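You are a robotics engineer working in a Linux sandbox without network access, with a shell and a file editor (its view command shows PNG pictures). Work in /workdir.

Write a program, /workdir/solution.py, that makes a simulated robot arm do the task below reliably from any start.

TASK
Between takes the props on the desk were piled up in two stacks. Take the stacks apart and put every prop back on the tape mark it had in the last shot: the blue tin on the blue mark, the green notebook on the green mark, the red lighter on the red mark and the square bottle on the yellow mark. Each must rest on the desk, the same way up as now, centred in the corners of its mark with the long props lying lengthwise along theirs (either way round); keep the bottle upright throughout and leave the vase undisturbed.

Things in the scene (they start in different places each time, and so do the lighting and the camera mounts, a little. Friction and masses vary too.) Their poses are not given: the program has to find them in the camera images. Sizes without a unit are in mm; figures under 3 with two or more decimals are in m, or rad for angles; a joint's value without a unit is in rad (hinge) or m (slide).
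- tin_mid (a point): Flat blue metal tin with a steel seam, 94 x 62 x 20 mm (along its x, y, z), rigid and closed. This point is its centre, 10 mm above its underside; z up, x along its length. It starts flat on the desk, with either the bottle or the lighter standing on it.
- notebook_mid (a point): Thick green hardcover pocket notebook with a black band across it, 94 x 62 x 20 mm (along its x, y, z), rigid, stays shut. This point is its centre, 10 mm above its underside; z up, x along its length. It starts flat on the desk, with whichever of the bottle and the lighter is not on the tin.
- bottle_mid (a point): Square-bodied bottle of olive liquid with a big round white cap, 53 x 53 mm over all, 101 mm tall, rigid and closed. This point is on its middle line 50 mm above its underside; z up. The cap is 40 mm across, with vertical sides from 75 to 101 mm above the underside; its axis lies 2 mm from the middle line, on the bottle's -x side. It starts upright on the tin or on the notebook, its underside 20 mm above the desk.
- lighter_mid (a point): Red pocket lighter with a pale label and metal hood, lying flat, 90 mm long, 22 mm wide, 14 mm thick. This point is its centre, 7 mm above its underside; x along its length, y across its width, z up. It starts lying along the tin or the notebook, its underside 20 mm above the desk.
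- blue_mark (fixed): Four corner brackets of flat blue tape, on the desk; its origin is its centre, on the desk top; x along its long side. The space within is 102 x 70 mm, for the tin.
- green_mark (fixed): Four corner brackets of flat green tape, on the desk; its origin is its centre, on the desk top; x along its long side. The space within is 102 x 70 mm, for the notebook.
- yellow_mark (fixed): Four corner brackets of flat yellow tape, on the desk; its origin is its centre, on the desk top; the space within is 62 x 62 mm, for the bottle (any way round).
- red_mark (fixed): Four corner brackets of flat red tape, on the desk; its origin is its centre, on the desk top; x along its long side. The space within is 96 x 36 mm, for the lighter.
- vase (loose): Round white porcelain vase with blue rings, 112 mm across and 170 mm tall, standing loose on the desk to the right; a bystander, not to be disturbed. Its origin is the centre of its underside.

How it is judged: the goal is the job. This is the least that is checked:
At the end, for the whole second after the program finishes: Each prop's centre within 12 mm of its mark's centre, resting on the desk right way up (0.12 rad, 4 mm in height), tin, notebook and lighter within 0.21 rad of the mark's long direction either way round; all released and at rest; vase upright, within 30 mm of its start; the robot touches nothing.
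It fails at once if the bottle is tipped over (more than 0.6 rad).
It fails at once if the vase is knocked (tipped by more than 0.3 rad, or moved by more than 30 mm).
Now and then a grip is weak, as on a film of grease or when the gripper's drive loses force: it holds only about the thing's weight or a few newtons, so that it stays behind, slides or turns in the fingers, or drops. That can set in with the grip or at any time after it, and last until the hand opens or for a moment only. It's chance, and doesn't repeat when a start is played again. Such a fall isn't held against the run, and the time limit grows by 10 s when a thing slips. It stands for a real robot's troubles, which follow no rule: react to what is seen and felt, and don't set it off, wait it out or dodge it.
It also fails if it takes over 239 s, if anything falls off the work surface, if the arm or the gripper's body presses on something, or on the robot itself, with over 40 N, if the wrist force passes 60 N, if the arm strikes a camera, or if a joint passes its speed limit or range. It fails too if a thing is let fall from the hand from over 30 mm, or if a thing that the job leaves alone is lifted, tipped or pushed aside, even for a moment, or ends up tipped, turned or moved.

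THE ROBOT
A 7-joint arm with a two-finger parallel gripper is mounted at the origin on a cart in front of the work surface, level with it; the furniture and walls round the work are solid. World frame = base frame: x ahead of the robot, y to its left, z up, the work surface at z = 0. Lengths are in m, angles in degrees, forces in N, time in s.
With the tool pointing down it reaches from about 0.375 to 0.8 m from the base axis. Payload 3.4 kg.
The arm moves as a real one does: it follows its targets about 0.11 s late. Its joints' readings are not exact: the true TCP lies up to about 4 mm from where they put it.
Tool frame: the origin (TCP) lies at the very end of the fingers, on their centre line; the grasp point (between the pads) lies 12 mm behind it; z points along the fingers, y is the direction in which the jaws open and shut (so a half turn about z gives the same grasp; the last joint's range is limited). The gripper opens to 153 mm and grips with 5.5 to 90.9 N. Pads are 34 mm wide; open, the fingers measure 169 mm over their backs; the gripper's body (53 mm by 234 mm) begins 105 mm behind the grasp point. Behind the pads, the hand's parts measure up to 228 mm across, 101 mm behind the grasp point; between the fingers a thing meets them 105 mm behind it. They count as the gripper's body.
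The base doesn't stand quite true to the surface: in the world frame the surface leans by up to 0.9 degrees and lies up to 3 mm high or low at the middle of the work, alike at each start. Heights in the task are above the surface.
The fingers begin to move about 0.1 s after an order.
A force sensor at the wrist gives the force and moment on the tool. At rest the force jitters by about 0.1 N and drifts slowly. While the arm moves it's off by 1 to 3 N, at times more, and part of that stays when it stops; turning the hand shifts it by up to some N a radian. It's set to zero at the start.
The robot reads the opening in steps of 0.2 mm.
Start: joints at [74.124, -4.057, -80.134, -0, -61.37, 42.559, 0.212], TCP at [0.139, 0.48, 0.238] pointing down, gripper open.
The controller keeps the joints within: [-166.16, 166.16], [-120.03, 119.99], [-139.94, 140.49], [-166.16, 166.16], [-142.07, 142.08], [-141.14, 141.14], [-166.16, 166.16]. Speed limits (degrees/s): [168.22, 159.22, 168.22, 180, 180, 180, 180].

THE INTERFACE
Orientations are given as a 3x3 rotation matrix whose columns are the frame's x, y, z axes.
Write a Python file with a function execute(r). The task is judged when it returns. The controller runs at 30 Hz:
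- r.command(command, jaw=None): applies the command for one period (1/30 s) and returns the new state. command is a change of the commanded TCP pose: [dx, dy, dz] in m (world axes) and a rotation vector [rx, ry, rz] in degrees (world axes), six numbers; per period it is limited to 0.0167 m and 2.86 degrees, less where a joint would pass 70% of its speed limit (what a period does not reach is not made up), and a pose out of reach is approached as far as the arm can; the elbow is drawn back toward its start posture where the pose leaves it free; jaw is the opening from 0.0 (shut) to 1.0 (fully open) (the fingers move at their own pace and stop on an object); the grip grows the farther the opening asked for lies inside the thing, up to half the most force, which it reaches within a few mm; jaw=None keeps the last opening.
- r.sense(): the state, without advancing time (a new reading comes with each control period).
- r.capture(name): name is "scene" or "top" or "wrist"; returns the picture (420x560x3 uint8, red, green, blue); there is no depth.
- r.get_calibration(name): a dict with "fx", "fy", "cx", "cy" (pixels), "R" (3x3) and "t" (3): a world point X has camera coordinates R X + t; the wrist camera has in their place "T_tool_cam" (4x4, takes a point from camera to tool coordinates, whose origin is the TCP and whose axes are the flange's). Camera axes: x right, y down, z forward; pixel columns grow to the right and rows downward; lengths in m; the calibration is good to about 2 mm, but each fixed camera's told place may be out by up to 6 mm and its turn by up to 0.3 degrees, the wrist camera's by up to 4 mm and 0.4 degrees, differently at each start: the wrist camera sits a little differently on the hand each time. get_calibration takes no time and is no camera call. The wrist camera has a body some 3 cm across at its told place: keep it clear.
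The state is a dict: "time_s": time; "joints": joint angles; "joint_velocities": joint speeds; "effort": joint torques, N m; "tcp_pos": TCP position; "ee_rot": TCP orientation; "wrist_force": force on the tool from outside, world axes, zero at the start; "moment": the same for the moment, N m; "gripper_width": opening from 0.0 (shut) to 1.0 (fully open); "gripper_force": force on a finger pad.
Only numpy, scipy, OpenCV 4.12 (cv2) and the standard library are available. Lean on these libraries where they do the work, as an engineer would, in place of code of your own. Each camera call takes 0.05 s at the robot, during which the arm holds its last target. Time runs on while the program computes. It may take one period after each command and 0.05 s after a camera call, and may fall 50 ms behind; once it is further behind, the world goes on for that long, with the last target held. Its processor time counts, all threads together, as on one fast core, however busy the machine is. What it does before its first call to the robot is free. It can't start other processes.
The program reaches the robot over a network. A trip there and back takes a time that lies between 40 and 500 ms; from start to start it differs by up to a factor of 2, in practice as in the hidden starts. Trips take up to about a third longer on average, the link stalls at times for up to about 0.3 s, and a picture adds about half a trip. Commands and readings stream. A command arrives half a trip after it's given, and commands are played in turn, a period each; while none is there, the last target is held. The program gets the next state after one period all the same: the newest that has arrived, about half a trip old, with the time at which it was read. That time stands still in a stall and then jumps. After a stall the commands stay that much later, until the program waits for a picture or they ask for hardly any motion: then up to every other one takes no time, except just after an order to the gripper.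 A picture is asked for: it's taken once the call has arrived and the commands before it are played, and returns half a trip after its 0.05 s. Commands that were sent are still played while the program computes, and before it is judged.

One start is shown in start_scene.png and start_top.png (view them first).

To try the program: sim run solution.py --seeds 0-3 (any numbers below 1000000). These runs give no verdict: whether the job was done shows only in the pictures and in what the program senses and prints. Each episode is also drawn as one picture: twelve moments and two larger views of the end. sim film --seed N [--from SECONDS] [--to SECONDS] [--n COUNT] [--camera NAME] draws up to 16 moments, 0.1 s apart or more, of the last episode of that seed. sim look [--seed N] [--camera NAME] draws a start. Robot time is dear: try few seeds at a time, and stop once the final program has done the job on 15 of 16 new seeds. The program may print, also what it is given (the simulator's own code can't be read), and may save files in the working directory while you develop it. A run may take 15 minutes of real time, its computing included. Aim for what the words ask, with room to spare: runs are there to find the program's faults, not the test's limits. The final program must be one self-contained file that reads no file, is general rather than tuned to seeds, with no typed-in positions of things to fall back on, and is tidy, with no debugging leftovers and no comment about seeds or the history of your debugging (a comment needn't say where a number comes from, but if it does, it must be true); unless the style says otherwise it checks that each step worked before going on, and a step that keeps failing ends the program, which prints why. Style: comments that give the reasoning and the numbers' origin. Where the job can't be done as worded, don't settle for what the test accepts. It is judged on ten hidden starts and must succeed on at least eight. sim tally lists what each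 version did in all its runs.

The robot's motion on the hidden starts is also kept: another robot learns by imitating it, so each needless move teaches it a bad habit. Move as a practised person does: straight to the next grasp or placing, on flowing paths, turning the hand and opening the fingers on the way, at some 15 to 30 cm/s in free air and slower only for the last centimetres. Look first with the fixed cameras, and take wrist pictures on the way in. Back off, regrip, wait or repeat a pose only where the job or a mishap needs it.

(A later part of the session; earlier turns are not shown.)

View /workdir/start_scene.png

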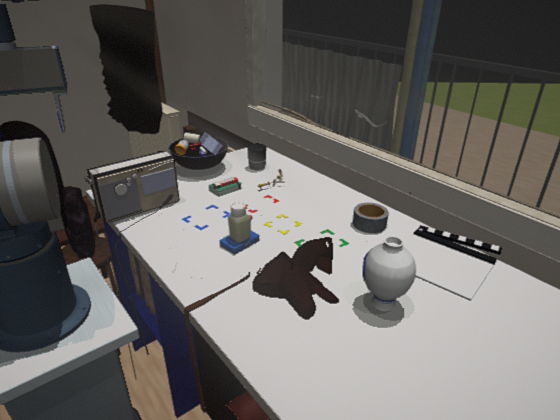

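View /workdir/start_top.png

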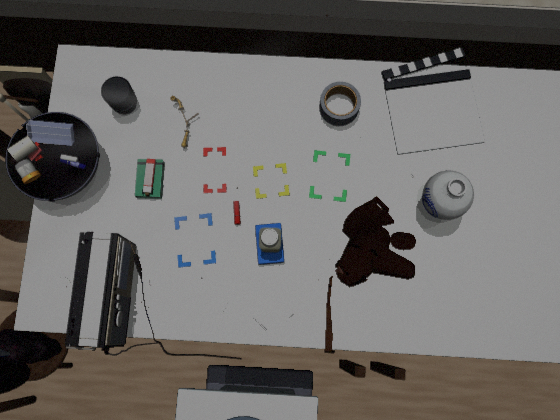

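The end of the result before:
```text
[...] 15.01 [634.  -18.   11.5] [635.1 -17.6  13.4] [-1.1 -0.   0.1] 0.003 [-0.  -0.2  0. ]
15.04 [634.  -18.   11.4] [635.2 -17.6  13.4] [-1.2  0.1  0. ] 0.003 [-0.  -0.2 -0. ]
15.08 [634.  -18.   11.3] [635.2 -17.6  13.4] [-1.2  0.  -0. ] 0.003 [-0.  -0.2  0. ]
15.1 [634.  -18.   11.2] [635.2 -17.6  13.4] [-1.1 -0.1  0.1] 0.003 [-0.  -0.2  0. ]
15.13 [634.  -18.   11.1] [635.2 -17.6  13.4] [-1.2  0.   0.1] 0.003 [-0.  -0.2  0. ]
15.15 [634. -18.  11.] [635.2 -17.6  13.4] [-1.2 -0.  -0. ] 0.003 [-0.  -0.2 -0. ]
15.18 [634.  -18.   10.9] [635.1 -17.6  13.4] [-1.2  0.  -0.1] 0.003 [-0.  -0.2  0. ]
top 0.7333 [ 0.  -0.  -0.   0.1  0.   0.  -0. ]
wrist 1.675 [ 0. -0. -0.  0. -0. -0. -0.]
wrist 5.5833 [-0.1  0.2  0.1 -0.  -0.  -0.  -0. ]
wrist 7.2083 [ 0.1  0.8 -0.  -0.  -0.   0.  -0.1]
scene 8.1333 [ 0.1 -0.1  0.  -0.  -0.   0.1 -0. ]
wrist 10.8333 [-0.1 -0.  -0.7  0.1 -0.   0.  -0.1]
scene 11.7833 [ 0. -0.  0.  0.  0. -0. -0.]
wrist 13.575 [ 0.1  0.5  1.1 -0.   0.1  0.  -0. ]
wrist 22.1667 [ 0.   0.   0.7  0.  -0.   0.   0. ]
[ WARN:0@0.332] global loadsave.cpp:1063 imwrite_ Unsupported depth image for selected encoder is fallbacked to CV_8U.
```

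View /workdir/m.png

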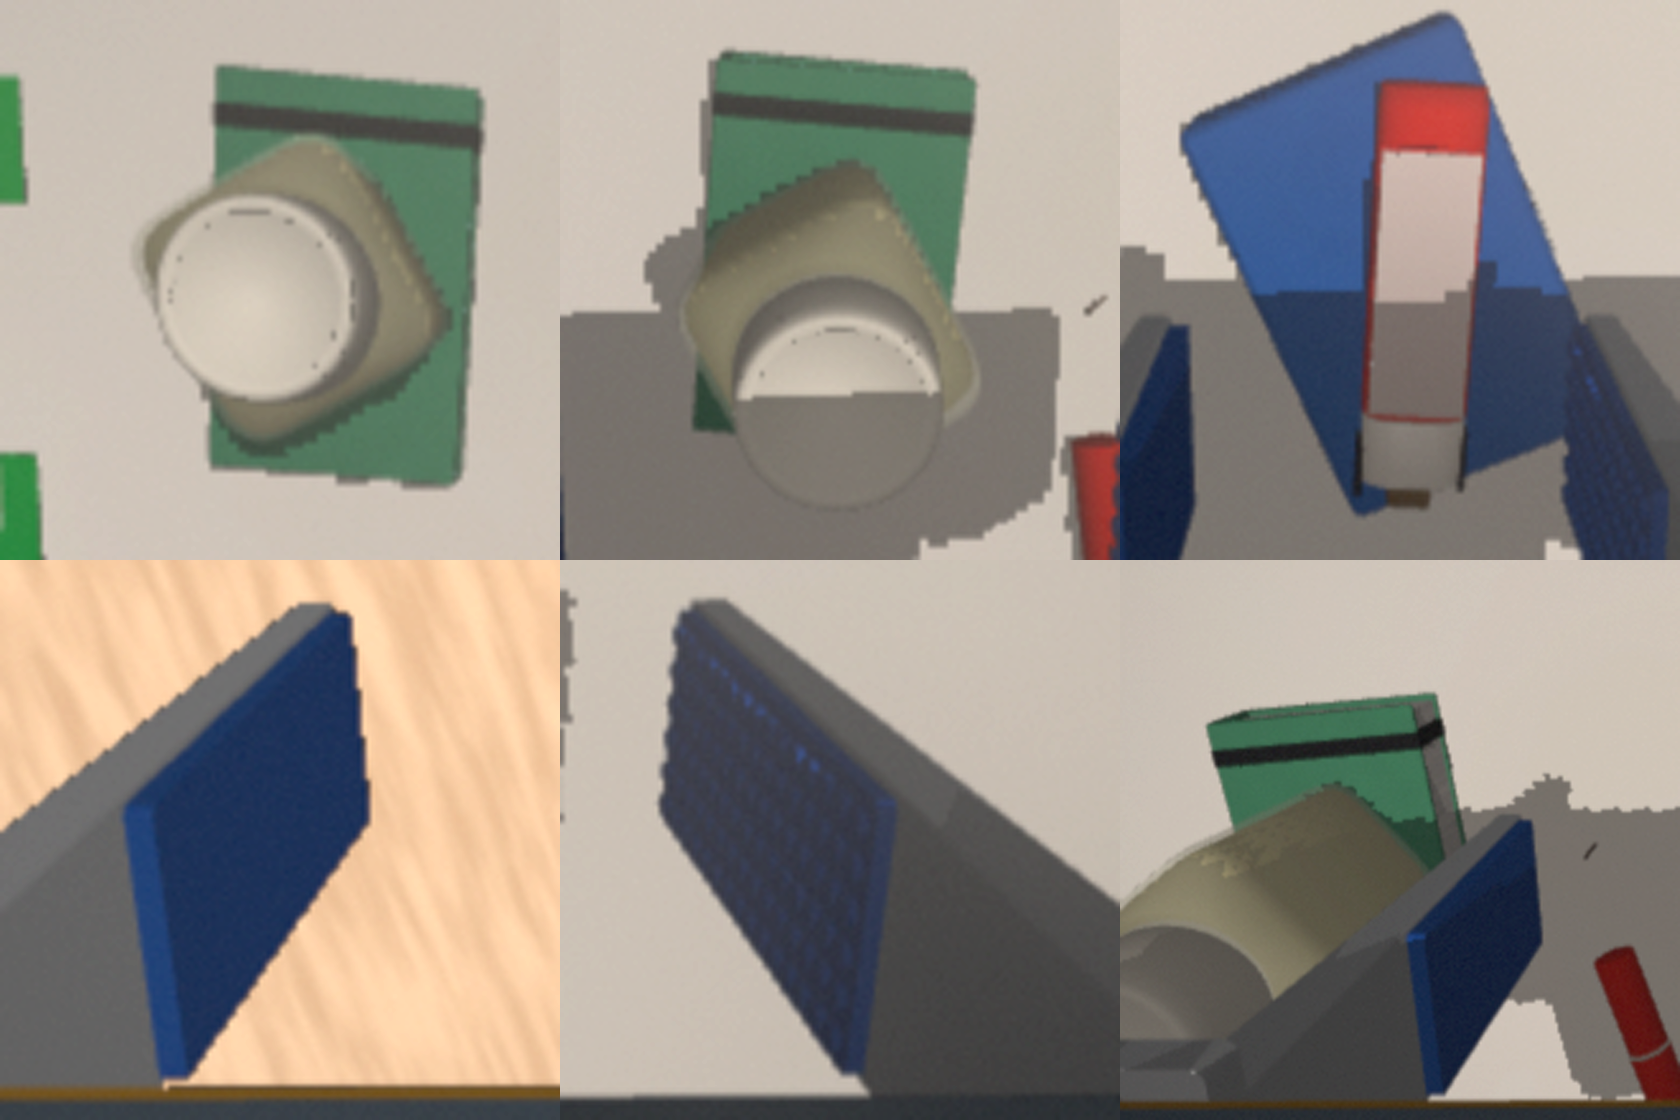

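```bash
cd /workdir; cat > geo.py <<'E'
import cv2,numpy as np,pickle
cal,pics,log=pickle.load(open('d/p1.pk','rb'))
c=cal['wrist'];K=np.array([[c['fx'],0,c['cx']],[0,c['fy'],c['cy']],[0,0,1]])
def rect(i,ctr,yaw,z,half=0.07,n=560):
    _,im,s=pics[i];T=np.eye(4);T[:3,:3]=s['ee_rot'];T[:3,3]=s['tcp_pos'];T=np.linalg.inv(T@c['T_tool_cam'])
    g=(np.arange(n)-n/2)*2*half/n;a,b=np.meshgrid(-g,-g,indexing='ij');cs,sn=np.cos(np.radians(yaw)),np.sin(np.radians(yaw))
    X=np.stack([ctr[0]+cs*a-sn*b,ctr[1]+sn*a+cs*b,0*a+z,0*a+1],-1)@T.T
    u=(X[...,:3]/X[...,2:3])@K.T
    o=cv2.remap(im,u[...,0].astype('f4'),u[...,1].astype('f4'),cv2.INTER_CUBIC)
    o=(o*1.4).clip(0,255).astype('u1')
    for k in range(0,n,40): o[k,::4]=0;o[::4,k]=0
    return o
I=[rect(3,(.63,.263),0,0),rect(3,(.634,-.018),-10,0),rect(2,(.472,.161),25,0),rect(5,(.464,-.014),0,.034),rect(2,(.684,-.163),0,0),rect(2,(.636,.133),30,.08)]
cv2.imwrite('m.png',np.vstack([np.hstack(I[:3]),np.hstack(I[3:])])[:,:,::-1])
E
python3 geo.py
```

View /workdir/m.png

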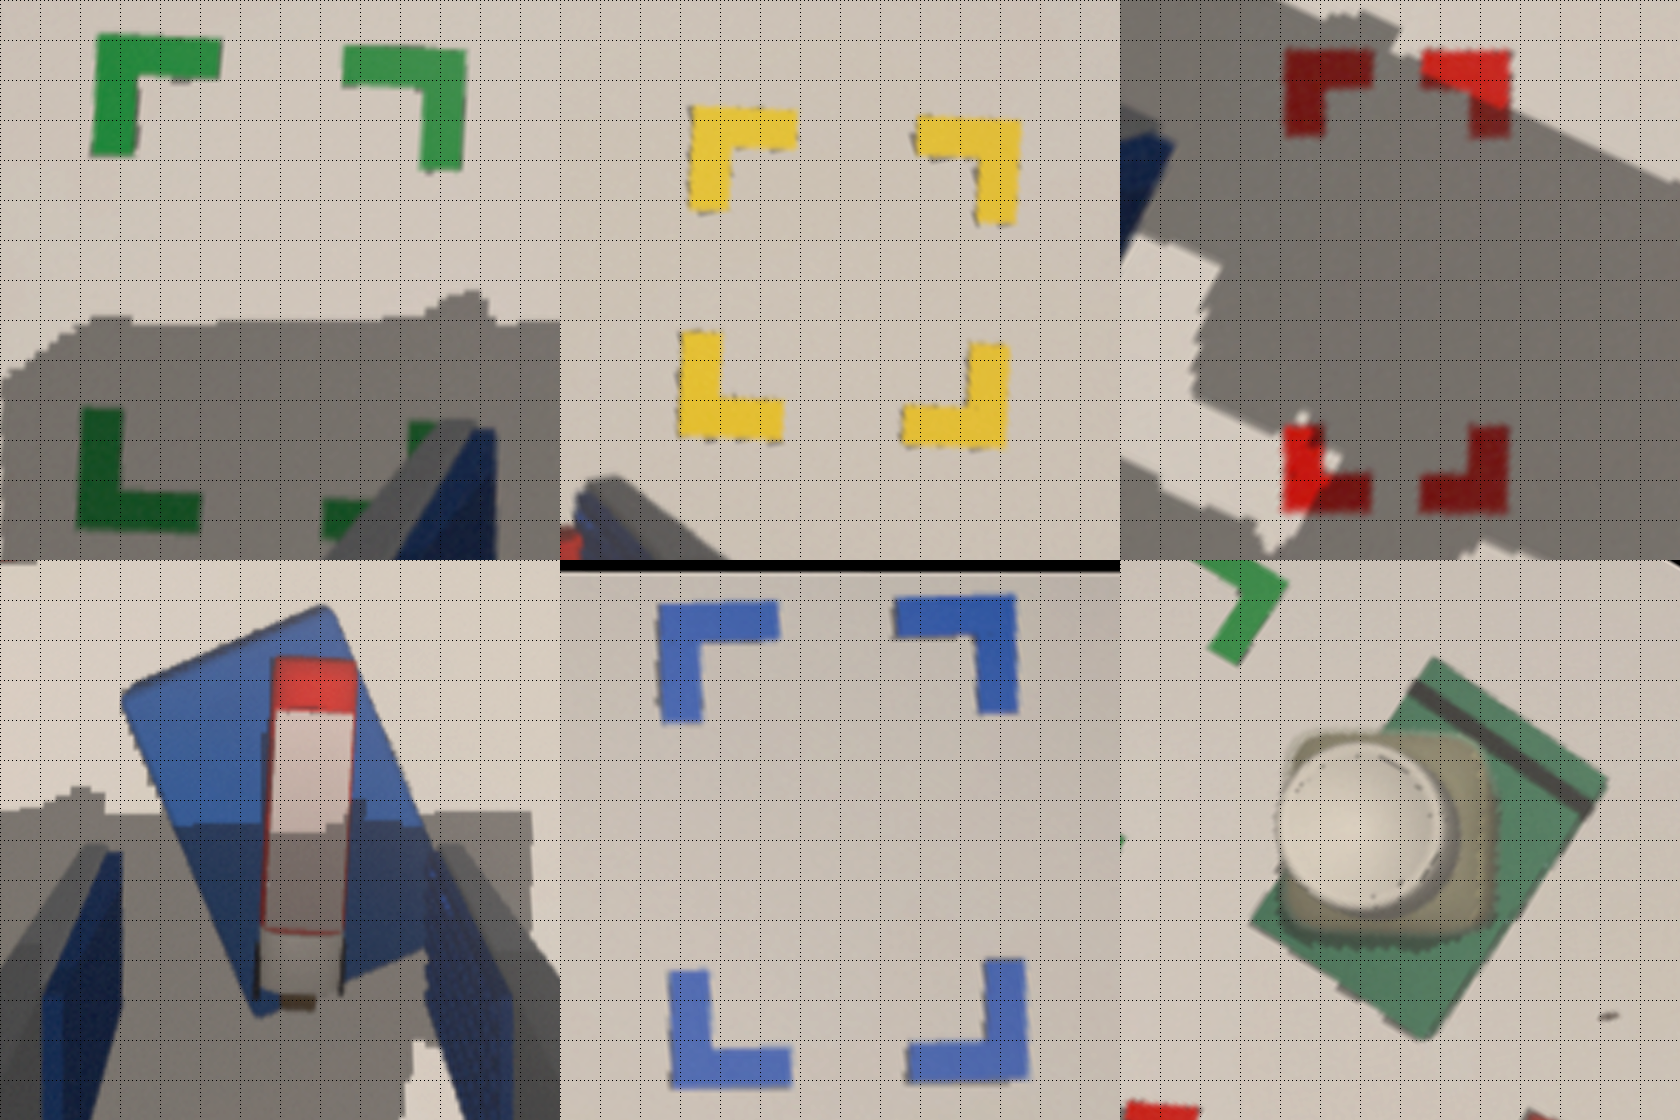

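```bash
cd /workdir; cat > part1.py <<'E'
"""Unstack four props and put each back on its tape mark.

The top camera gives the rough layout. One wrist picture on the way in to each grasp and each
placing then fixes the prop, the mark and the desk's height, by fitting the known shapes to
colour edges. Props are set down by touch. One that slips is looked for and picked up again.

Lengths are in m and angles in rad. The "hand frame" is the tool frame turned upright: origin
at the fingertips, x towards the wrist camera, y along the jaws, z up.
"""
import itertools

import cv2
import numpy as np
from scipy.optimize import least_squares

cv2.setNumThreads(1)  # processor time counts for all threads together, so more gain nothing


class Failure(Exception):
    """The job cannot go on; the message says why."""


# ---------------------------------------------------------------------------------- geometry

def frame(position=(0, 0, 0), rotvec=(0, 0, 0)):
    T = np.eye(4)
    T[:3, :3] = cv2.Rodrigues(np.array(rotvec, float))[0]
    T[:3, 3] = position
    return T


def upright(position, yaw):
    return frame(position, (0, 0, yaw))


def apply(T, points):
    return points @ T[:3, :3].T + T[:3, 3]


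def yaw_of(T):
    return np.arctan2(T[1, 0], T[0, 0])


def wrap(angle, period):
    """The smallest turn that equals `angle` for a shape that repeats every `period`."""
    return (angle + period / 2) % period - period / 2


def box(xs, ys, zs):
    return np.array(list(itertools.product(xs, ys, zs)), float)


def rounded(half, radius, zs):
    """Corner points of a square with rounded corners (a circle if radius == half)."""
    ring = [np.sign([np.cos(mid), np.sin(mid)]) * (half - radius) + radius * np.array([np.cos(a), np.sin(a)])
            for mid in np.pi / 4 + np.arange(4) * np.pi / 2 for a in mid + np.linspace(-1, 1, 4) * np.pi / 4]
    return np.array([[x, y, z] for z in zs for x, y in ring])


FLIP = np.diag([-1.0, 1.0, -1.0, 1.0])  # tool frame <-> hand frame


# ------------------------------------------------------------------------------------ shapes

class Shape:
    """What a thing looks like, as lists of point sets in its own frame (origin on its underside).

    edges:   outlines at which `colour` ends; each is a convex body, or a polygon if `flat`.
    patches: (colour, convex bodies) pairs that make up the template for a coarse search.
    solids:  convex bodies that hide what is behind them.
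    hiders:  parts of the thing that hide its own outline.
    period:  the turn after which it fits its mark again.
    """

    def __init__(self, colour, edges, patches=(), solids=(), hiders=(), period=np.pi, flat=False):
        self.colour, self.edges, self.patches, self.solids = colour, edges, patches, solids
        self.hiders, self.period, self.flat = hiders, period, flat
        self.size = np.ptp(np.vstack(solids or edges), axis=0)


def mark_shape(colour, length, width, arm):
    """Four brackets round the space given in the task. The tape's width (10 mm) and the
    length of the arms were measured in wrist pictures."""
    tape = 0.010
    corner = np.array([[0, 0], [-arm, 0], [-arm, -tape], [-tape, -tape], [-tape, -arm], [0, -arm]])
    corner = np.c_[corner + [length / 2 + tape, width / 2 + tape], np.zeros(6)]
    brackets = [corner * [sx, sy, 1] for sx in (1, -1) for sy in (1, -1)]
    return Shape(colour, brackets, [(colour, brackets)], flat=True,
                 period=np.pi / 2 if length == width else np.pi)


def slab_shape(colour):
    """Tin or notebook. Depending on the light the colour ends at the lid's edge or at the foot."""
    lid, body = (box((-0.047, 0.047), (-0.031, 0.031), zs) for zs in ([0.020], [0, 0.020]))
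    return Shape(colour, [lid, body], [(colour, [body])], [body])


def lighter_shape():
    """Measured in wrist pictures: the red case is 69 mm long, and its label leaves a 13 mm
    end and a thin rim red. The rest of the 90 mm is the hood."""
    top, y = [0.014], (-0.011, 0.011)
    body = box((-0.045, 0.045), y, (0, 0.014))
    red = [box((0.032, 0.045), y, top), box((-0.024, 0.032), (0.0095, 0.011), top),
           box((-0.024, 0.032), (-0.011, -0.0095), top)]
    return Shape("red", [box((-0.024, 0.045), y, top), box((-0.024, 0.045), y, (0, 0.014))],
                 [("red", red), ("no slab", [body])], [body])


def bottle_shape():
    """The white cap hardly shows against the desk, so the olive body is what is fitted (its
    size was measured in wrist pictures). The cap is taken 2 mm wider for its offset."""
    liquid = rounded(0.025, 0.008, (0.003, 0.062))
    cap = rounded(0.022, 0.022, (0.070, 0.101))
    return Shape("olive", [liquid], [("olive", [liquid])], [rounded(0.0265, 0.008, (0, 0.068)), cap],
                 hiders=[cap], period=np.pi / 2)


def pad_shape(opening):
    """The two blue pads in the hand frame: 34 mm wide; the other sizes were measured in pictures."""
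    ys = opening / 2 + np.array([0, 0.003])
    return Shape("blue", [box((-0.017, 0.017), side * ys, (0, 0.050)) for side in (1, -1)])


def finger_solids(opening):
    """The tapering fingers in the hand frame, a little oversize."""
    half = opening / 2
    return [np.vstack([box((-0.018, 0.018), side * np.array([half, half + 0.009]), [0]),
                       box((-0.018, 0.018), side * np.array([half, half + 0.018]), [0.115])])
            for side in (1, -1)]


HAND_BODY = box((-0.027, 0.027), (-0.117, 0.117), (0.113, 0.150))  # from the task's figures

PROPS = {"bottle": bottle_shape(), "lighter": lighter_shape(),
         "tin": slab_shape("blue"), "notebook": slab_shape("green")}
MARKS = {"bottle": mark_shape("yellow", 0.062, 0.062, 0.026), "lighter": mark_shape("red", 0.096, 0.036, 0.022),
         "tin": mark_shape("blue", 0.102, 0.070, 0.030), "notebook": mark_shape("green", 0.102, 0.070, 0.030)}
SLABS = ("tin", "notebook")
SLAB_HEIGHT = 0.020


# ---------------------------------------------------------------------------------- pictures

# Saturation at which a pixel begins to count as a colour, and at which it fully does.
SATURATION = {"red": (0.08, 0.30), "green": (0.04, 0.14), "blue": (0.05, 0.20),
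              "yellow": (0.12, 0.30), "olive": (0.03, 0.11)}


class Picture:
    """An image as colour maps, with the pose and the lens of the camera that took it."""

    def __init__(self, image, calibration, camera):
        self.focal = np.array([calibration["fx"], calibration["fy"]])
        self.centre = np.array([calibration["cx"], calibration["cy"]])
        self.camera = camera  # camera to world
        self.size = image.shape[:2]
        # The white desk is the largest bright area; balancing on it removes the light's tint.
        sample = image[::6, ::6].reshape(-1, 3).astype(np.float32)
        white = np.median(sample[np.argsort(sample.sum(1))][int(0.65 * len(sample)):int(0.9 * len(sample))], axis=0)
        r, g, b = cv2.split(cv2.GaussianBlur(image.astype(np.float32) / white, (0, 0), 0.6))
        # A colour's excess is linear in the pixel values, which is right for locating edges;
        # divided by the brightness it is the same in shadow, which is right for naming colours.
        yellow = np.minimum(r, g) - b
        self.excess = {"red": r - np.maximum(g, b), "green": g - np.maximum(r, b),
                       "blue": b - np.maximum(r, g), "yellow": yellow, "olive": yellow}
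        brightness = np.maximum(np.maximum(r, g), b) + 0.08
        self.share = {name: np.clip((self.excess[name] / brightness - low) / (full - low), 0, 1)
                      for name, (low, full) in SATURATION.items()}
        self.share["olive"] *= np.clip((0.42 - yellow / brightness) / 0.1, 0, 1)  # not the yellow tape
        self.share["no slab"] = 1 - np.maximum(self.share["blue"], self.share["green"])

    def project(self, points):
        local = (points - self.camera[:3, 3]) @ self.camera[:3, :3]
        return local[:, :2] / np.maximum(local[:, 2:], 0.01) * self.focal + self.centre

    def on_level(self, pixel, z):
        ray = self.camera[:3, :3] @ np.append((pixel - self.centre) / self.focal, 1)
        return self.camera[:3, 3] + ray * (z - self.camera[2, 3]) / ray[2]

    def outline(self, points, T, flat=False):
        """The points that bound a body in this picture, and their pixels, in clockwise order."""
        pixels = self.project(apply(T, points)).astype(np.float32)
        order = np.arange(len(points)) if flat else cv2.convexHull(pixels, returnPoints=False)[:, 0]
        if cv2.contourArea(pixels[order], oriented=True) < 0:
            order = order[::-1]
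        return points[order], pixels[order]

    def draw(self, bodies, size=None, corner=(0, 0), flat=False):
        """A mask of the (points, pose) bodies, in a window with the given size and corner."""
        mask = np.zeros(size or self.size, np.uint8)
        for points, T in bodies:
            pixels = self.outline(points, T, flat)[1] - corner
            cv2.fillPoly(mask, [np.round(pixels * 16).astype(np.int32)], 1, shift=4)
        return mask

    def hidden(self, bodies):
        """Where these bodies, or the picture's border, hide things or spoil their edges."""
        mask = self.draw(bodies)
        mask[[0, -1]] = mask[:, [0, -1]] = 1
        return cv2.dilate(mask, np.ones((7, 7), np.uint8)) > 0

    def edge_points(self, shape, T, hidden):
        """The visible points on a shape's edges, about 3 pixels apart, with their outward
        normals in the picture, and the share of the edges that is visible."""
        points, normals = [], []
        for body in shape.edges:
            corners, pixels = self.outline(body, T, shape.flat)
            steps = np.roll(pixels, -1, axis=0) - pixels
            for a, b, step in zip(corners, np.roll(corners, -1, axis=0), steps):
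                length = np.hypot(*step)
                count = min(int(length / 3), 60)
                if count:
                    points.append(a + np.outer(np.arange(1, count + 1) / (count + 1), b - a))
                    normals.append(np.tile([step[1] / length, -step[0] / length], (count, 1)))
        points, normals = np.vstack(points), np.vstack(normals)
        u, v = np.clip(np.round(self.project(apply(T, points))), 0, np.array(self.size[::-1]) - 1).astype(int).T
        seen = ~hidden[v, u]
        return points[seen], normals[seen], seen.mean()

    def find_edges(self, colour, pixels, normals, reach):
        """How far along each normal, within `reach` pixels, the colour ends (nan if nowhere)."""
        along = np.arange(-reach - 1.5, reach + 1.6, 0.5)
        grid = (pixels[:, None] + normals[:, None] * along[:, None]).astype(np.float32)
        excess, share = (cv2.remap(m[colour], grid, None, cv2.INTER_LINEAR) for m in (self.excess, self.share))
        drop = excess[:, :-2] - excess[:, 2:]
        inside = np.maximum(share[:, :-6], share[:, 1:-5])
        peak = drop[:, 2:-2]
        valid = (peak >= drop[:, 1:-3]) & (peak > drop[:, 3:-1]) & (peak > 0.012) & (inside > 0.4)
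        merit = valid * peak * np.exp(-(along[3:-3] / reach) ** 2)
        rows, k = np.arange(len(pixels)), merit.argmax(1)
        before, at, after = (drop[rows, k + i] for i in (1, 2, 3))
        offset = along[k + 3] + 0.25 * (after - before) / np.maximum(2 * at - before - after, 1e-6)
        return np.where(valid[rows, k], offset, np.nan)

    def search(self, shape, T, reach, turns, hidden=None):
        """Slide the shape's template, turned by each of `turns`, up to `reach` from pose T.
        Returns the best pose and its contrast with the surroundings (about 1 at best)."""
        middle = T[:3, 3] + [0, 0, shape.size[2] / 2]
        pixel = self.project(middle[None])[0]
        scale = self.focal[0] / np.linalg.norm(middle - self.camera[:3, 3])
        rim = max(2, round(0.007 * scale))
        half = int(0.6 * np.linalg.norm(shape.size) * scale) + rim
        slide = int(reach * scale) + 1
        corner = np.round(pixel) - half
        size = (2 * half + 1,) * 2
        windows = {}
        for colour, _ in shape.patches:
            share = self.share[colour] if hidden is None else self.share[colour] * ~hidden
            windows[colour] = cv2.warpAffine(share, np.c_[np.eye(2), slide - corner],
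                                             (2 * (half + slide) + 1,) * 2, flags=cv2.INTER_NEAREST)
        best = (-np.inf, None, None)
        for turn in turns:
            turned = T @ upright((0, 0, 0), turn)
            known = 1 - self.draw([(body, turned) for body in shape.hiders], size, corner)
            score = 0
            for colour, bodies in shape.patches:
                inner = self.draw([(body, turned) for body in bodies], size, corner, shape.flat)
                outer = (cv2.dilate(inner, np.ones((2 * rim + 1,) * 2, np.uint8)) - inner) * known
                inner = inner * known
                template = (inner / inner.sum() - outer / outer.sum()).astype(np.float32)
                score = score + cv2.matchTemplate(windows[colour], template, cv2.TM_CCORR)
            _, value, _, where = cv2.minMaxLoc(score)
            if value > best[0]:
                best = (value, turned, where)
        value, found, where = best
        found[:2, 3] = self.on_level(pixel + where - slide, middle[2])[:2]
        return found, value

    def fit(self, items, x, prior, stiffness, reaches):
        """Adjust parameters x until the shapes' edges lie on the picture's.

        items(x) sets up the camera and returns (shape, pose, hidden mask) triples. The prior
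        costs |stiffness @ (x - prior)|^2. Returns x, its information matrix, and for each
        shape the share of its visible edge points that ended up on an edge.
        """
        for reach in reaches:
            matches, counts = [], []
            for shape, T, hidden in items(x):
                points, normals, _ = self.edge_points(shape, T, hidden)
                pixels = self.project(apply(T, points))
                offset = self.find_edges(shape.colour, pixels, normals, reach) if len(points) else np.zeros(0)
                ok = np.isfinite(offset)
                matches.append((points[ok], normals[ok], (pixels[ok] * normals[ok]).sum(1) + offset[ok]))
                counts.append(len(points))

            def misses(x):
                return [(self.project(apply(T, points)) * normals).sum(1) - target
                        for (_, T, _), (points, normals, target) in zip(items(x), matches)]

            def residuals(x):
                # A Cauchy loss on the edges alone. Neighbouring points err alike, so each
                # counts as good to 1.5 pixels only.
                width = reach / 3
                miss = np.concatenate(misses(x)) / width
                return np.r_[np.sign(miss) * np.sqrt(np.log1p(miss ** 2)) * width / 1.5, stiffness @ (x - prior)]

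            result = least_squares(residuals, x, x_scale="jac", ftol=3e-3, max_nfev=6)
            x = result.x
        agreement = [np.sum(np.abs(miss) < 1.5) / max(count, 20) for miss, count in zip(misses(x), counts)]
        return x, result.jac.T @ result.jac, agreement


# ------------------------------------------------------------------------------- world model

def degrees(start, stop, step):
    return np.radians(np.arange(start, stop, step))


class World:
    """What is known of the desk, the marks, the props and the wrist camera's true mounting.

    Everything that stays put is one parameter vector with an information matrix, which each
    wrist picture refines: the pads show how the camera sits, the marks how the desk lies.
    """
    MOUNT, FOCAL, DESK = slice(0, 6), 6, slice(7, 10)
    MARK = {name: slice(10 + 3 * i, 13 + 3 * i) for i, name in enumerate(MARKS)}
    # Expected errors, from the task's bounds: the mount's place and turn, the focal length,
    # the desk's height and slopes, and each mark as the top camera sees it.
    SPREAD = [0.003] * 3 + [0.005] * 3 + [0.004] + [0.004, 0.012, 0.012] + [0.010, 0.010, 0.04] * 4
    ARM_SPREAD = [0.001] * 3 + [0.002] * 3  # how the arm's own error differs between pictures
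    MIDDLE = np.array([0.59, 0.0])  # of the arm's reach; the desk's slopes are about this point

    def __init__(self, top_image, top_calibration, wrist_calibration):
        self.wrist = wrist_calibration
        self.x = np.zeros(22)
        self.information = np.diag(1 / np.square(self.SPREAD))
        self.pose = {}  # of each prop that is not in the hand
        self.held, self.in_hand = None, None  # the prop in the hand, and its pose in the hand frame
        self.arm_error = np.zeros(3)  # true minus reported hand position at the last picture
        self.seen = set()  # marks that the wrist camera has seen
        self.picture = self.hand = self.opening = None
        camera = np.eye(4)
        camera[:3, :3], camera[:3, 3] = top_calibration["R"], top_calibration["t"]
        self.survey(Picture(top_image, top_calibration, np.linalg.inv(camera)))

    def survey(self, picture):
        """Find the marks and the stacks, anywhere within reach, in the top picture."""
        def find(name, shape, least):
            T, _ = picture.search(shape, upright([*self.MIDDLE, 0], 0), 0.36, np.arange(0, shape.period, 0.14))
            T, score = picture.search(shape, T, 0.008, degrees(-8, 9, 2))
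            if score < least:
                raise Failure(f"the top camera does not show the {name}")
            return T

        for name, shape in MARKS.items():
            T = find(f"{shape.colour} mark", shape, 0.25)
            self.x[self.MARK[name]] = *T[:2, 3], yaw_of(T)
        for name in SLABS:
            self.pose[name] = find(name, PROPS[name], 0.15)
        # Try both ways of sharing the bottle and the lighter between the slabs.
        turns = {"bottle": degrees(0, 90, 6), "lighter": np.r_[degrees(-40, 41, 5), degrees(140, 221, 5)]}
        found = {(name, slab): picture.search(PROPS[name], self.pose[slab] @ frame((0, 0, SLAB_HEIGHT)),
                                              0.025, turns[name]) for name in turns for slab in SLABS}
        slabs = max((SLABS, SLABS[::-1]), key=lambda s: found["bottle", s[0]][1] + found["lighter", s[1]][1])
        self.under = dict(zip(turns, slabs))
        for name, slab in self.under.items():
            self.pose[name] = found[name, slab][0]
        # The places the props start on and go to span the part of the desk known to be clear.
        places = [self.mark(name)[:2, 3] for name in MARKS] + [self.pose[name][:2, 3] for name in SLABS]
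        self.clear_area = cv2.convexHull(np.float32(places))

    def on_desk(self, x, y, yaw, lift=0.0, parameters=None):
        """The pose of something that lies level with the desk, `lift` above it."""
        height, dx, dy = (self.x if parameters is None else parameters)[self.DESK]
        z = height + dx * (x - self.MIDDLE[0]) + dy * (y - self.MIDDLE[1])
        return frame((x, y, z + lift), (dy, -dx, 0)) @ upright((0, 0, 0), yaw)

    def mark(self, name, parameters=None):
        return self.on_desk(*(self.x if parameters is None else parameters)[self.MARK[name]], 0, parameters)

    def resting(self, name, T):
        """Pose T brought to rest: on a slab if the prop's centre is over one, else on the desk."""
        stacked = name not in SLABS and any(
            np.all(np.abs(apply(np.linalg.inv(self.pose[slab]), T[:3, 3])[:2]) < PROPS[slab].size[:2] / 2)
            for slab in SLABS if slab in self.pose)
        return self.on_desk(T[0, 3], T[1, 3], yaw_of(T), SLAB_HEIGHT * stacked)

    def misplacement(self, name):
        """A prop's distance from its mark's centre and its angle to it."""
        T, mark = self.pose[name], self.mark(name)
        return np.linalg.norm(T[:3, 3] - mark[:3, 3]), abs(wrap(yaw_of(T) - yaw_of(mark), PROPS[name].period))

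    def hiding(self, name=None):
        """The bodies that can hide the named prop (or, with no name, the marks) from the wrist camera."""
        poses = dict(self.pose)
        if self.held:
            poses[self.held] = self.hand @ self.in_hand
        tops = {other: T[2, 3] + PROPS[other].size[2] for other, T in poses.items()}
        bodies = [(body, self.hand) for body in finger_solids(self.opening) + [HAND_BODY]]
        for other, T in poses.items():
            if other == name:
                bodies += [(body, T) for body in PROPS[other].hiders]
            elif name is None or tops[other] > tops[name] + 0.003:
                bodies += [(body, T) for body in PROPS[other].solids]
        return bodies

    def aim(self, hand, x):
        """Put the picture's camera where it is with the hand at this pose."""
        self.hand = hand
        self.picture.camera = hand @ FLIP @ self.wrist["T_tool_cam"] @ frame(x[:3], x[3:6])
        self.picture.focal = np.array([self.wrist["fx"], self.wrist["fy"]]) * (1 + x[self.FOCAL])

    def update(self, image, hand, opening):
        """Take in a wrist picture made with the hand at the reported pose `hand`."""
        picture = self.picture = Picture(image, self.wrist, None)
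        self.opening = opening
        self.aim(hand, self.x)
        hidden = picture.hidden(self.hiding())
        marks = [name for name in MARKS if picture.edge_points(MARKS[name], self.mark(name), hidden)[2] > 0.25]
        start = np.r_[self.x, np.zeros(6)]
        for name in marks:
            if name not in self.seen:
                T, _ = picture.search(MARKS[name], self.mark(name), 0.022, degrees(-4, 5, 2), hidden)
                start[self.MARK[name]] = *T[:2, 3], yaw_of(T)
        pads, body_only = pad_shape(opening), picture.hidden([(HAND_BODY, hand)])

        def items(x):
            self.aim(hand @ frame(x[22:25], x[25:]), x)
            return ([(MARKS[name], self.mark(name, x), hidden) for name in marks]
                    + [(pads, self.hand, body_only)] * (self.held is None))

        if not marks and self.held:
            return
        information = np.diag(np.r_[np.zeros(22), 1 / np.square(self.ARM_SPREAD)])
        information[:22, :22] = self.information
        x, information, agreement = picture.fit(items, start, np.r_[self.x, np.zeros(6)],
                                                np.linalg.cholesky(information).T,
                                                (5, 2.5) if self.seen else (12, 6, 2.5))
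        self.x = x[:22]
        self.information = np.linalg.inv(np.linalg.inv(information)[:22, :22])
        self.arm_error = hand[:3, :3] @ x[22:25]
        self.seen.update(name for name, share in zip(marks, agreement) if share > 0.6)
        self.agreement = dict(zip(marks + ["pads"], agreement))

    def locate(self, name, reach, turns):
        """Find a prop in the last wrist picture, within `reach` and `turns` of where it was
        thought to be. Returns whether it was found."""
        shape, picture = PROPS[name], self.picture
        before = self.pose[name]
        T = self.resting(name, before)
        if reach > 0.03:  # the perspective changes over a long way, so search twice
            T = self.resting(name, picture.search(shape, T, reach, turns)[0])
            reach, turns = 0.010, degrees(-9, 10, 3)
        hand_only = picture.hidden([(body, self.hand) for body in finger_solids(self.opening)])
        T = self.pose[name] = self.resting(name, picture.search(shape, T, reach, turns, hand_only)[0])
        hidden = picture.hidden(self.hiding(name))
        x, _, (agreement,) = picture.fit(lambda x: [(shape, T @ upright((x[0], x[1], 0), x[2]), hidden)],
                                         np.zeros(3), np.zeros(3), np.diag([100.0, 100.0, 10.0]), (5, 3, 2.5))
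        self.last = agreement
        found = agreement > 0.5
        self.pose[name] = T @ upright((x[0], x[1], 0), x[2]) if found else before
        return found
E
cat > off.py <<'E'
import pickle,time,sys,numpy as np,cv2
np.set_printoptions(precision=4,suppress=True,linewidth=170)
def hand(S,s):
    T=np.eye(4);T[:3,:3]=s['ee_rot'];T[:3,3]=s['tcp_pos'];return T@S.FLIP
def overlay(S,w,pic,im,k=2,pads=True):
    o=cv2.resize((im*1.3).clip(0,255).astype('u1'),None,fx=k,fy=k,interpolation=cv2.INTER_CUBIC)
    it=[(S.MARKS[n],w.mark(n)) for n in S.MARKS]+[(S.PROPS[n],T) for n,T in w.pose.items()]
    if w.held: it.append((S.PROPS[w.held],w.hand@w.in_hand))
    if pads: it.append((S.pad_shape(w.opening),w.hand))
    def dr(b,T,flat,c):
        p=pic.outline(b,T,flat)[1];cv2.polylines(o,[(((p+.5)*k-.5)*16).astype('i4')],True,c,1,cv2.LINE_AA,4)
    for sh,T in it:
        for b in sh.edges: dr(b,T,sh.flat,(255,0,255))
    if pads:
        for b in S.finger_solids(w.opening)+[S.HAND_BODY]: dr(b,w.hand,False,(0,255,255))
    return o[:,:,::-1]
if __name__=='__main__':
    import part1 as S
    cal,pics,log=pickle.load(open('d/p1.pk','rb'))
    t=time.process_time();w=S.World(pics[0][1],cal['top'],cal['wrist']);print(time.process_time()-t,w.under,w.x[10:])
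    for n,T in w.pose.items(): print(n,T[:3,3],np.degrees(S.yaw_of(T)))
    O=[]
    for i,names in ((3,['bottle','notebook']),(5,['lighter','tin']),(7,[]),(8,[]),(2,['bottle','lighter','tin','notebook'])):
        t=time.process_time();s=pics[i][2];w.update(pics[i][1],hand(S,s),s['gripper_width']*.153)
        print(i,round(time.process_time()-t,3),w.agreement,w.x[:10],w.arm_error, w.mark('bottle')[:3,3])
        for n in names:
            t=time.process_time();ok=w.locate(n,.02,S.degrees(-12,13,3));T=w.pose[n];print('  ',n,ok,w.last,T[:3,3],np.degrees(S.yaw_of(T)),round(time.process_time()-t,3))
        O.append(overlay(S,w,w.picture,pics[i][1]))
    cv2.imwrite('m.png',np.vstack([np.hstack(O[:2]),np.hstack(O[3:5])]))
E
python3 off.py
```

View /workdir/m.png

```text
0.3848884779999999 {'bottle': 'notebook', 'lighter': 'tin'} [ 0.6343 -0.0173  1.3651  0.4721  0.1621  0.4549  0.6842 -0.1644  0.0349  0.6299  0.2662  3.1149]
tin [ 0.4624 -0.0154  0.    ] 24.064227395494576
notebook [0.6395 0.1369 0.    ] 172.47100090029355
bottle [0.6396 0.1415 0.02  ] -145.52899909970645
lighter [ 0.46   -0.0177  0.02  ] -0.9357726045054251
3 0.424 {'bottle': np.float64(1.0), 'lighter': np.float64(1.0), 'tin': np.float64(1.0), 'notebook': np.float64(1.0), 'pads': np.float64(0.6274509803921569)} [ 0.0012 -0.0046  0.0005  0.0006  0.0013 -0.0019  0.0002  0.0007  0.0053  0.0112] [-0.0002  0.0001 -0.    ] [ 0.6394 -0.021   0.0007]
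   bottle True 0.5581395348837209 [0.6343 0.1344 0.0224] -151.14937226552655 0.099
   notebook True 0.9285714285714286 [0.6441 0.1342 0.0025] 174.9776353399979 0.075
5 0.274 {'bottle': np.float64(1.0), 'lighter': np.float64(1.0), 'pads': np.float64(0.544)} [ 0.0014 -0.0044  0.0004  0.0015  0.0004 -0.0045  0.0003  0.0004  0.0073  0.0123] [-0.0007  0.0001  0.0002] [ 0.6407 -0.0209  0.0005]
   lighter True 0.6139240506329114 [ 0.4687 -0.0221  0.0192] -2.32213187816366 0.157
   tin True 0.8033707865168539 [ 0.4697 -0.0196 -0.0007] 23.276741558895747 0.097
7 0.185 {'bottle': np.float64(1.0), 'tin': np.float64(1.0), 'pads': np.float64(0.6583333333333333)} [ 0.0012 -0.0046  0.0003  0.0007  0.0012 -0.0029  0.0005  0.0005  0.0077  0.0118] [ 0.0011  0.0001 -0.    ] [ 0.6399 -0.0212  0.0006]
8 0.222 {'bottle': np.float64(1.0), 'tin': np.float64(1.0), 'pads': np.float64(0.2714285714285714)} [ 0.0013 -0.0046 -0.0011 -0.0004  0.0008 -0.0025  0.002   0.0002  0.0052  0.0135] [ 0.002  -0.0002  0.0032] [ 0.6391 -0.0211  0.0001]
2 0.274 {'bottle': np.float64(1.0), 'lighter': np.float64(1.0), 'tin': np.float64(1.0), 'notebook': np.float64(1.0), 'pads': np.float64(0.4892086330935252)} [ 0.0013 -0.0044 -0.0008  0.0004  0.0011 -0.0019  0.0017 -0.0003  0.0056  0.0125] [ 0.     -0.0005  0.0015] [ 0.6391 -0.021  -0.0003]
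   bottle True 0.6857142857142857 [0.6408 0.1387 0.0217] -151.0790698095629 0.093
   lighter False 0.4835164835164835 [ 0.4687 -0.0221  0.0192] -2.32213187816366 0.082
   tin True 0.8608695652173913 [ 0.468  -0.0186 -0.0012] 22.59215314119217 0.062
   notebook True 0.9316239316239316 [0.6429 0.1343 0.0016] 175.0755410063483 0.063
```

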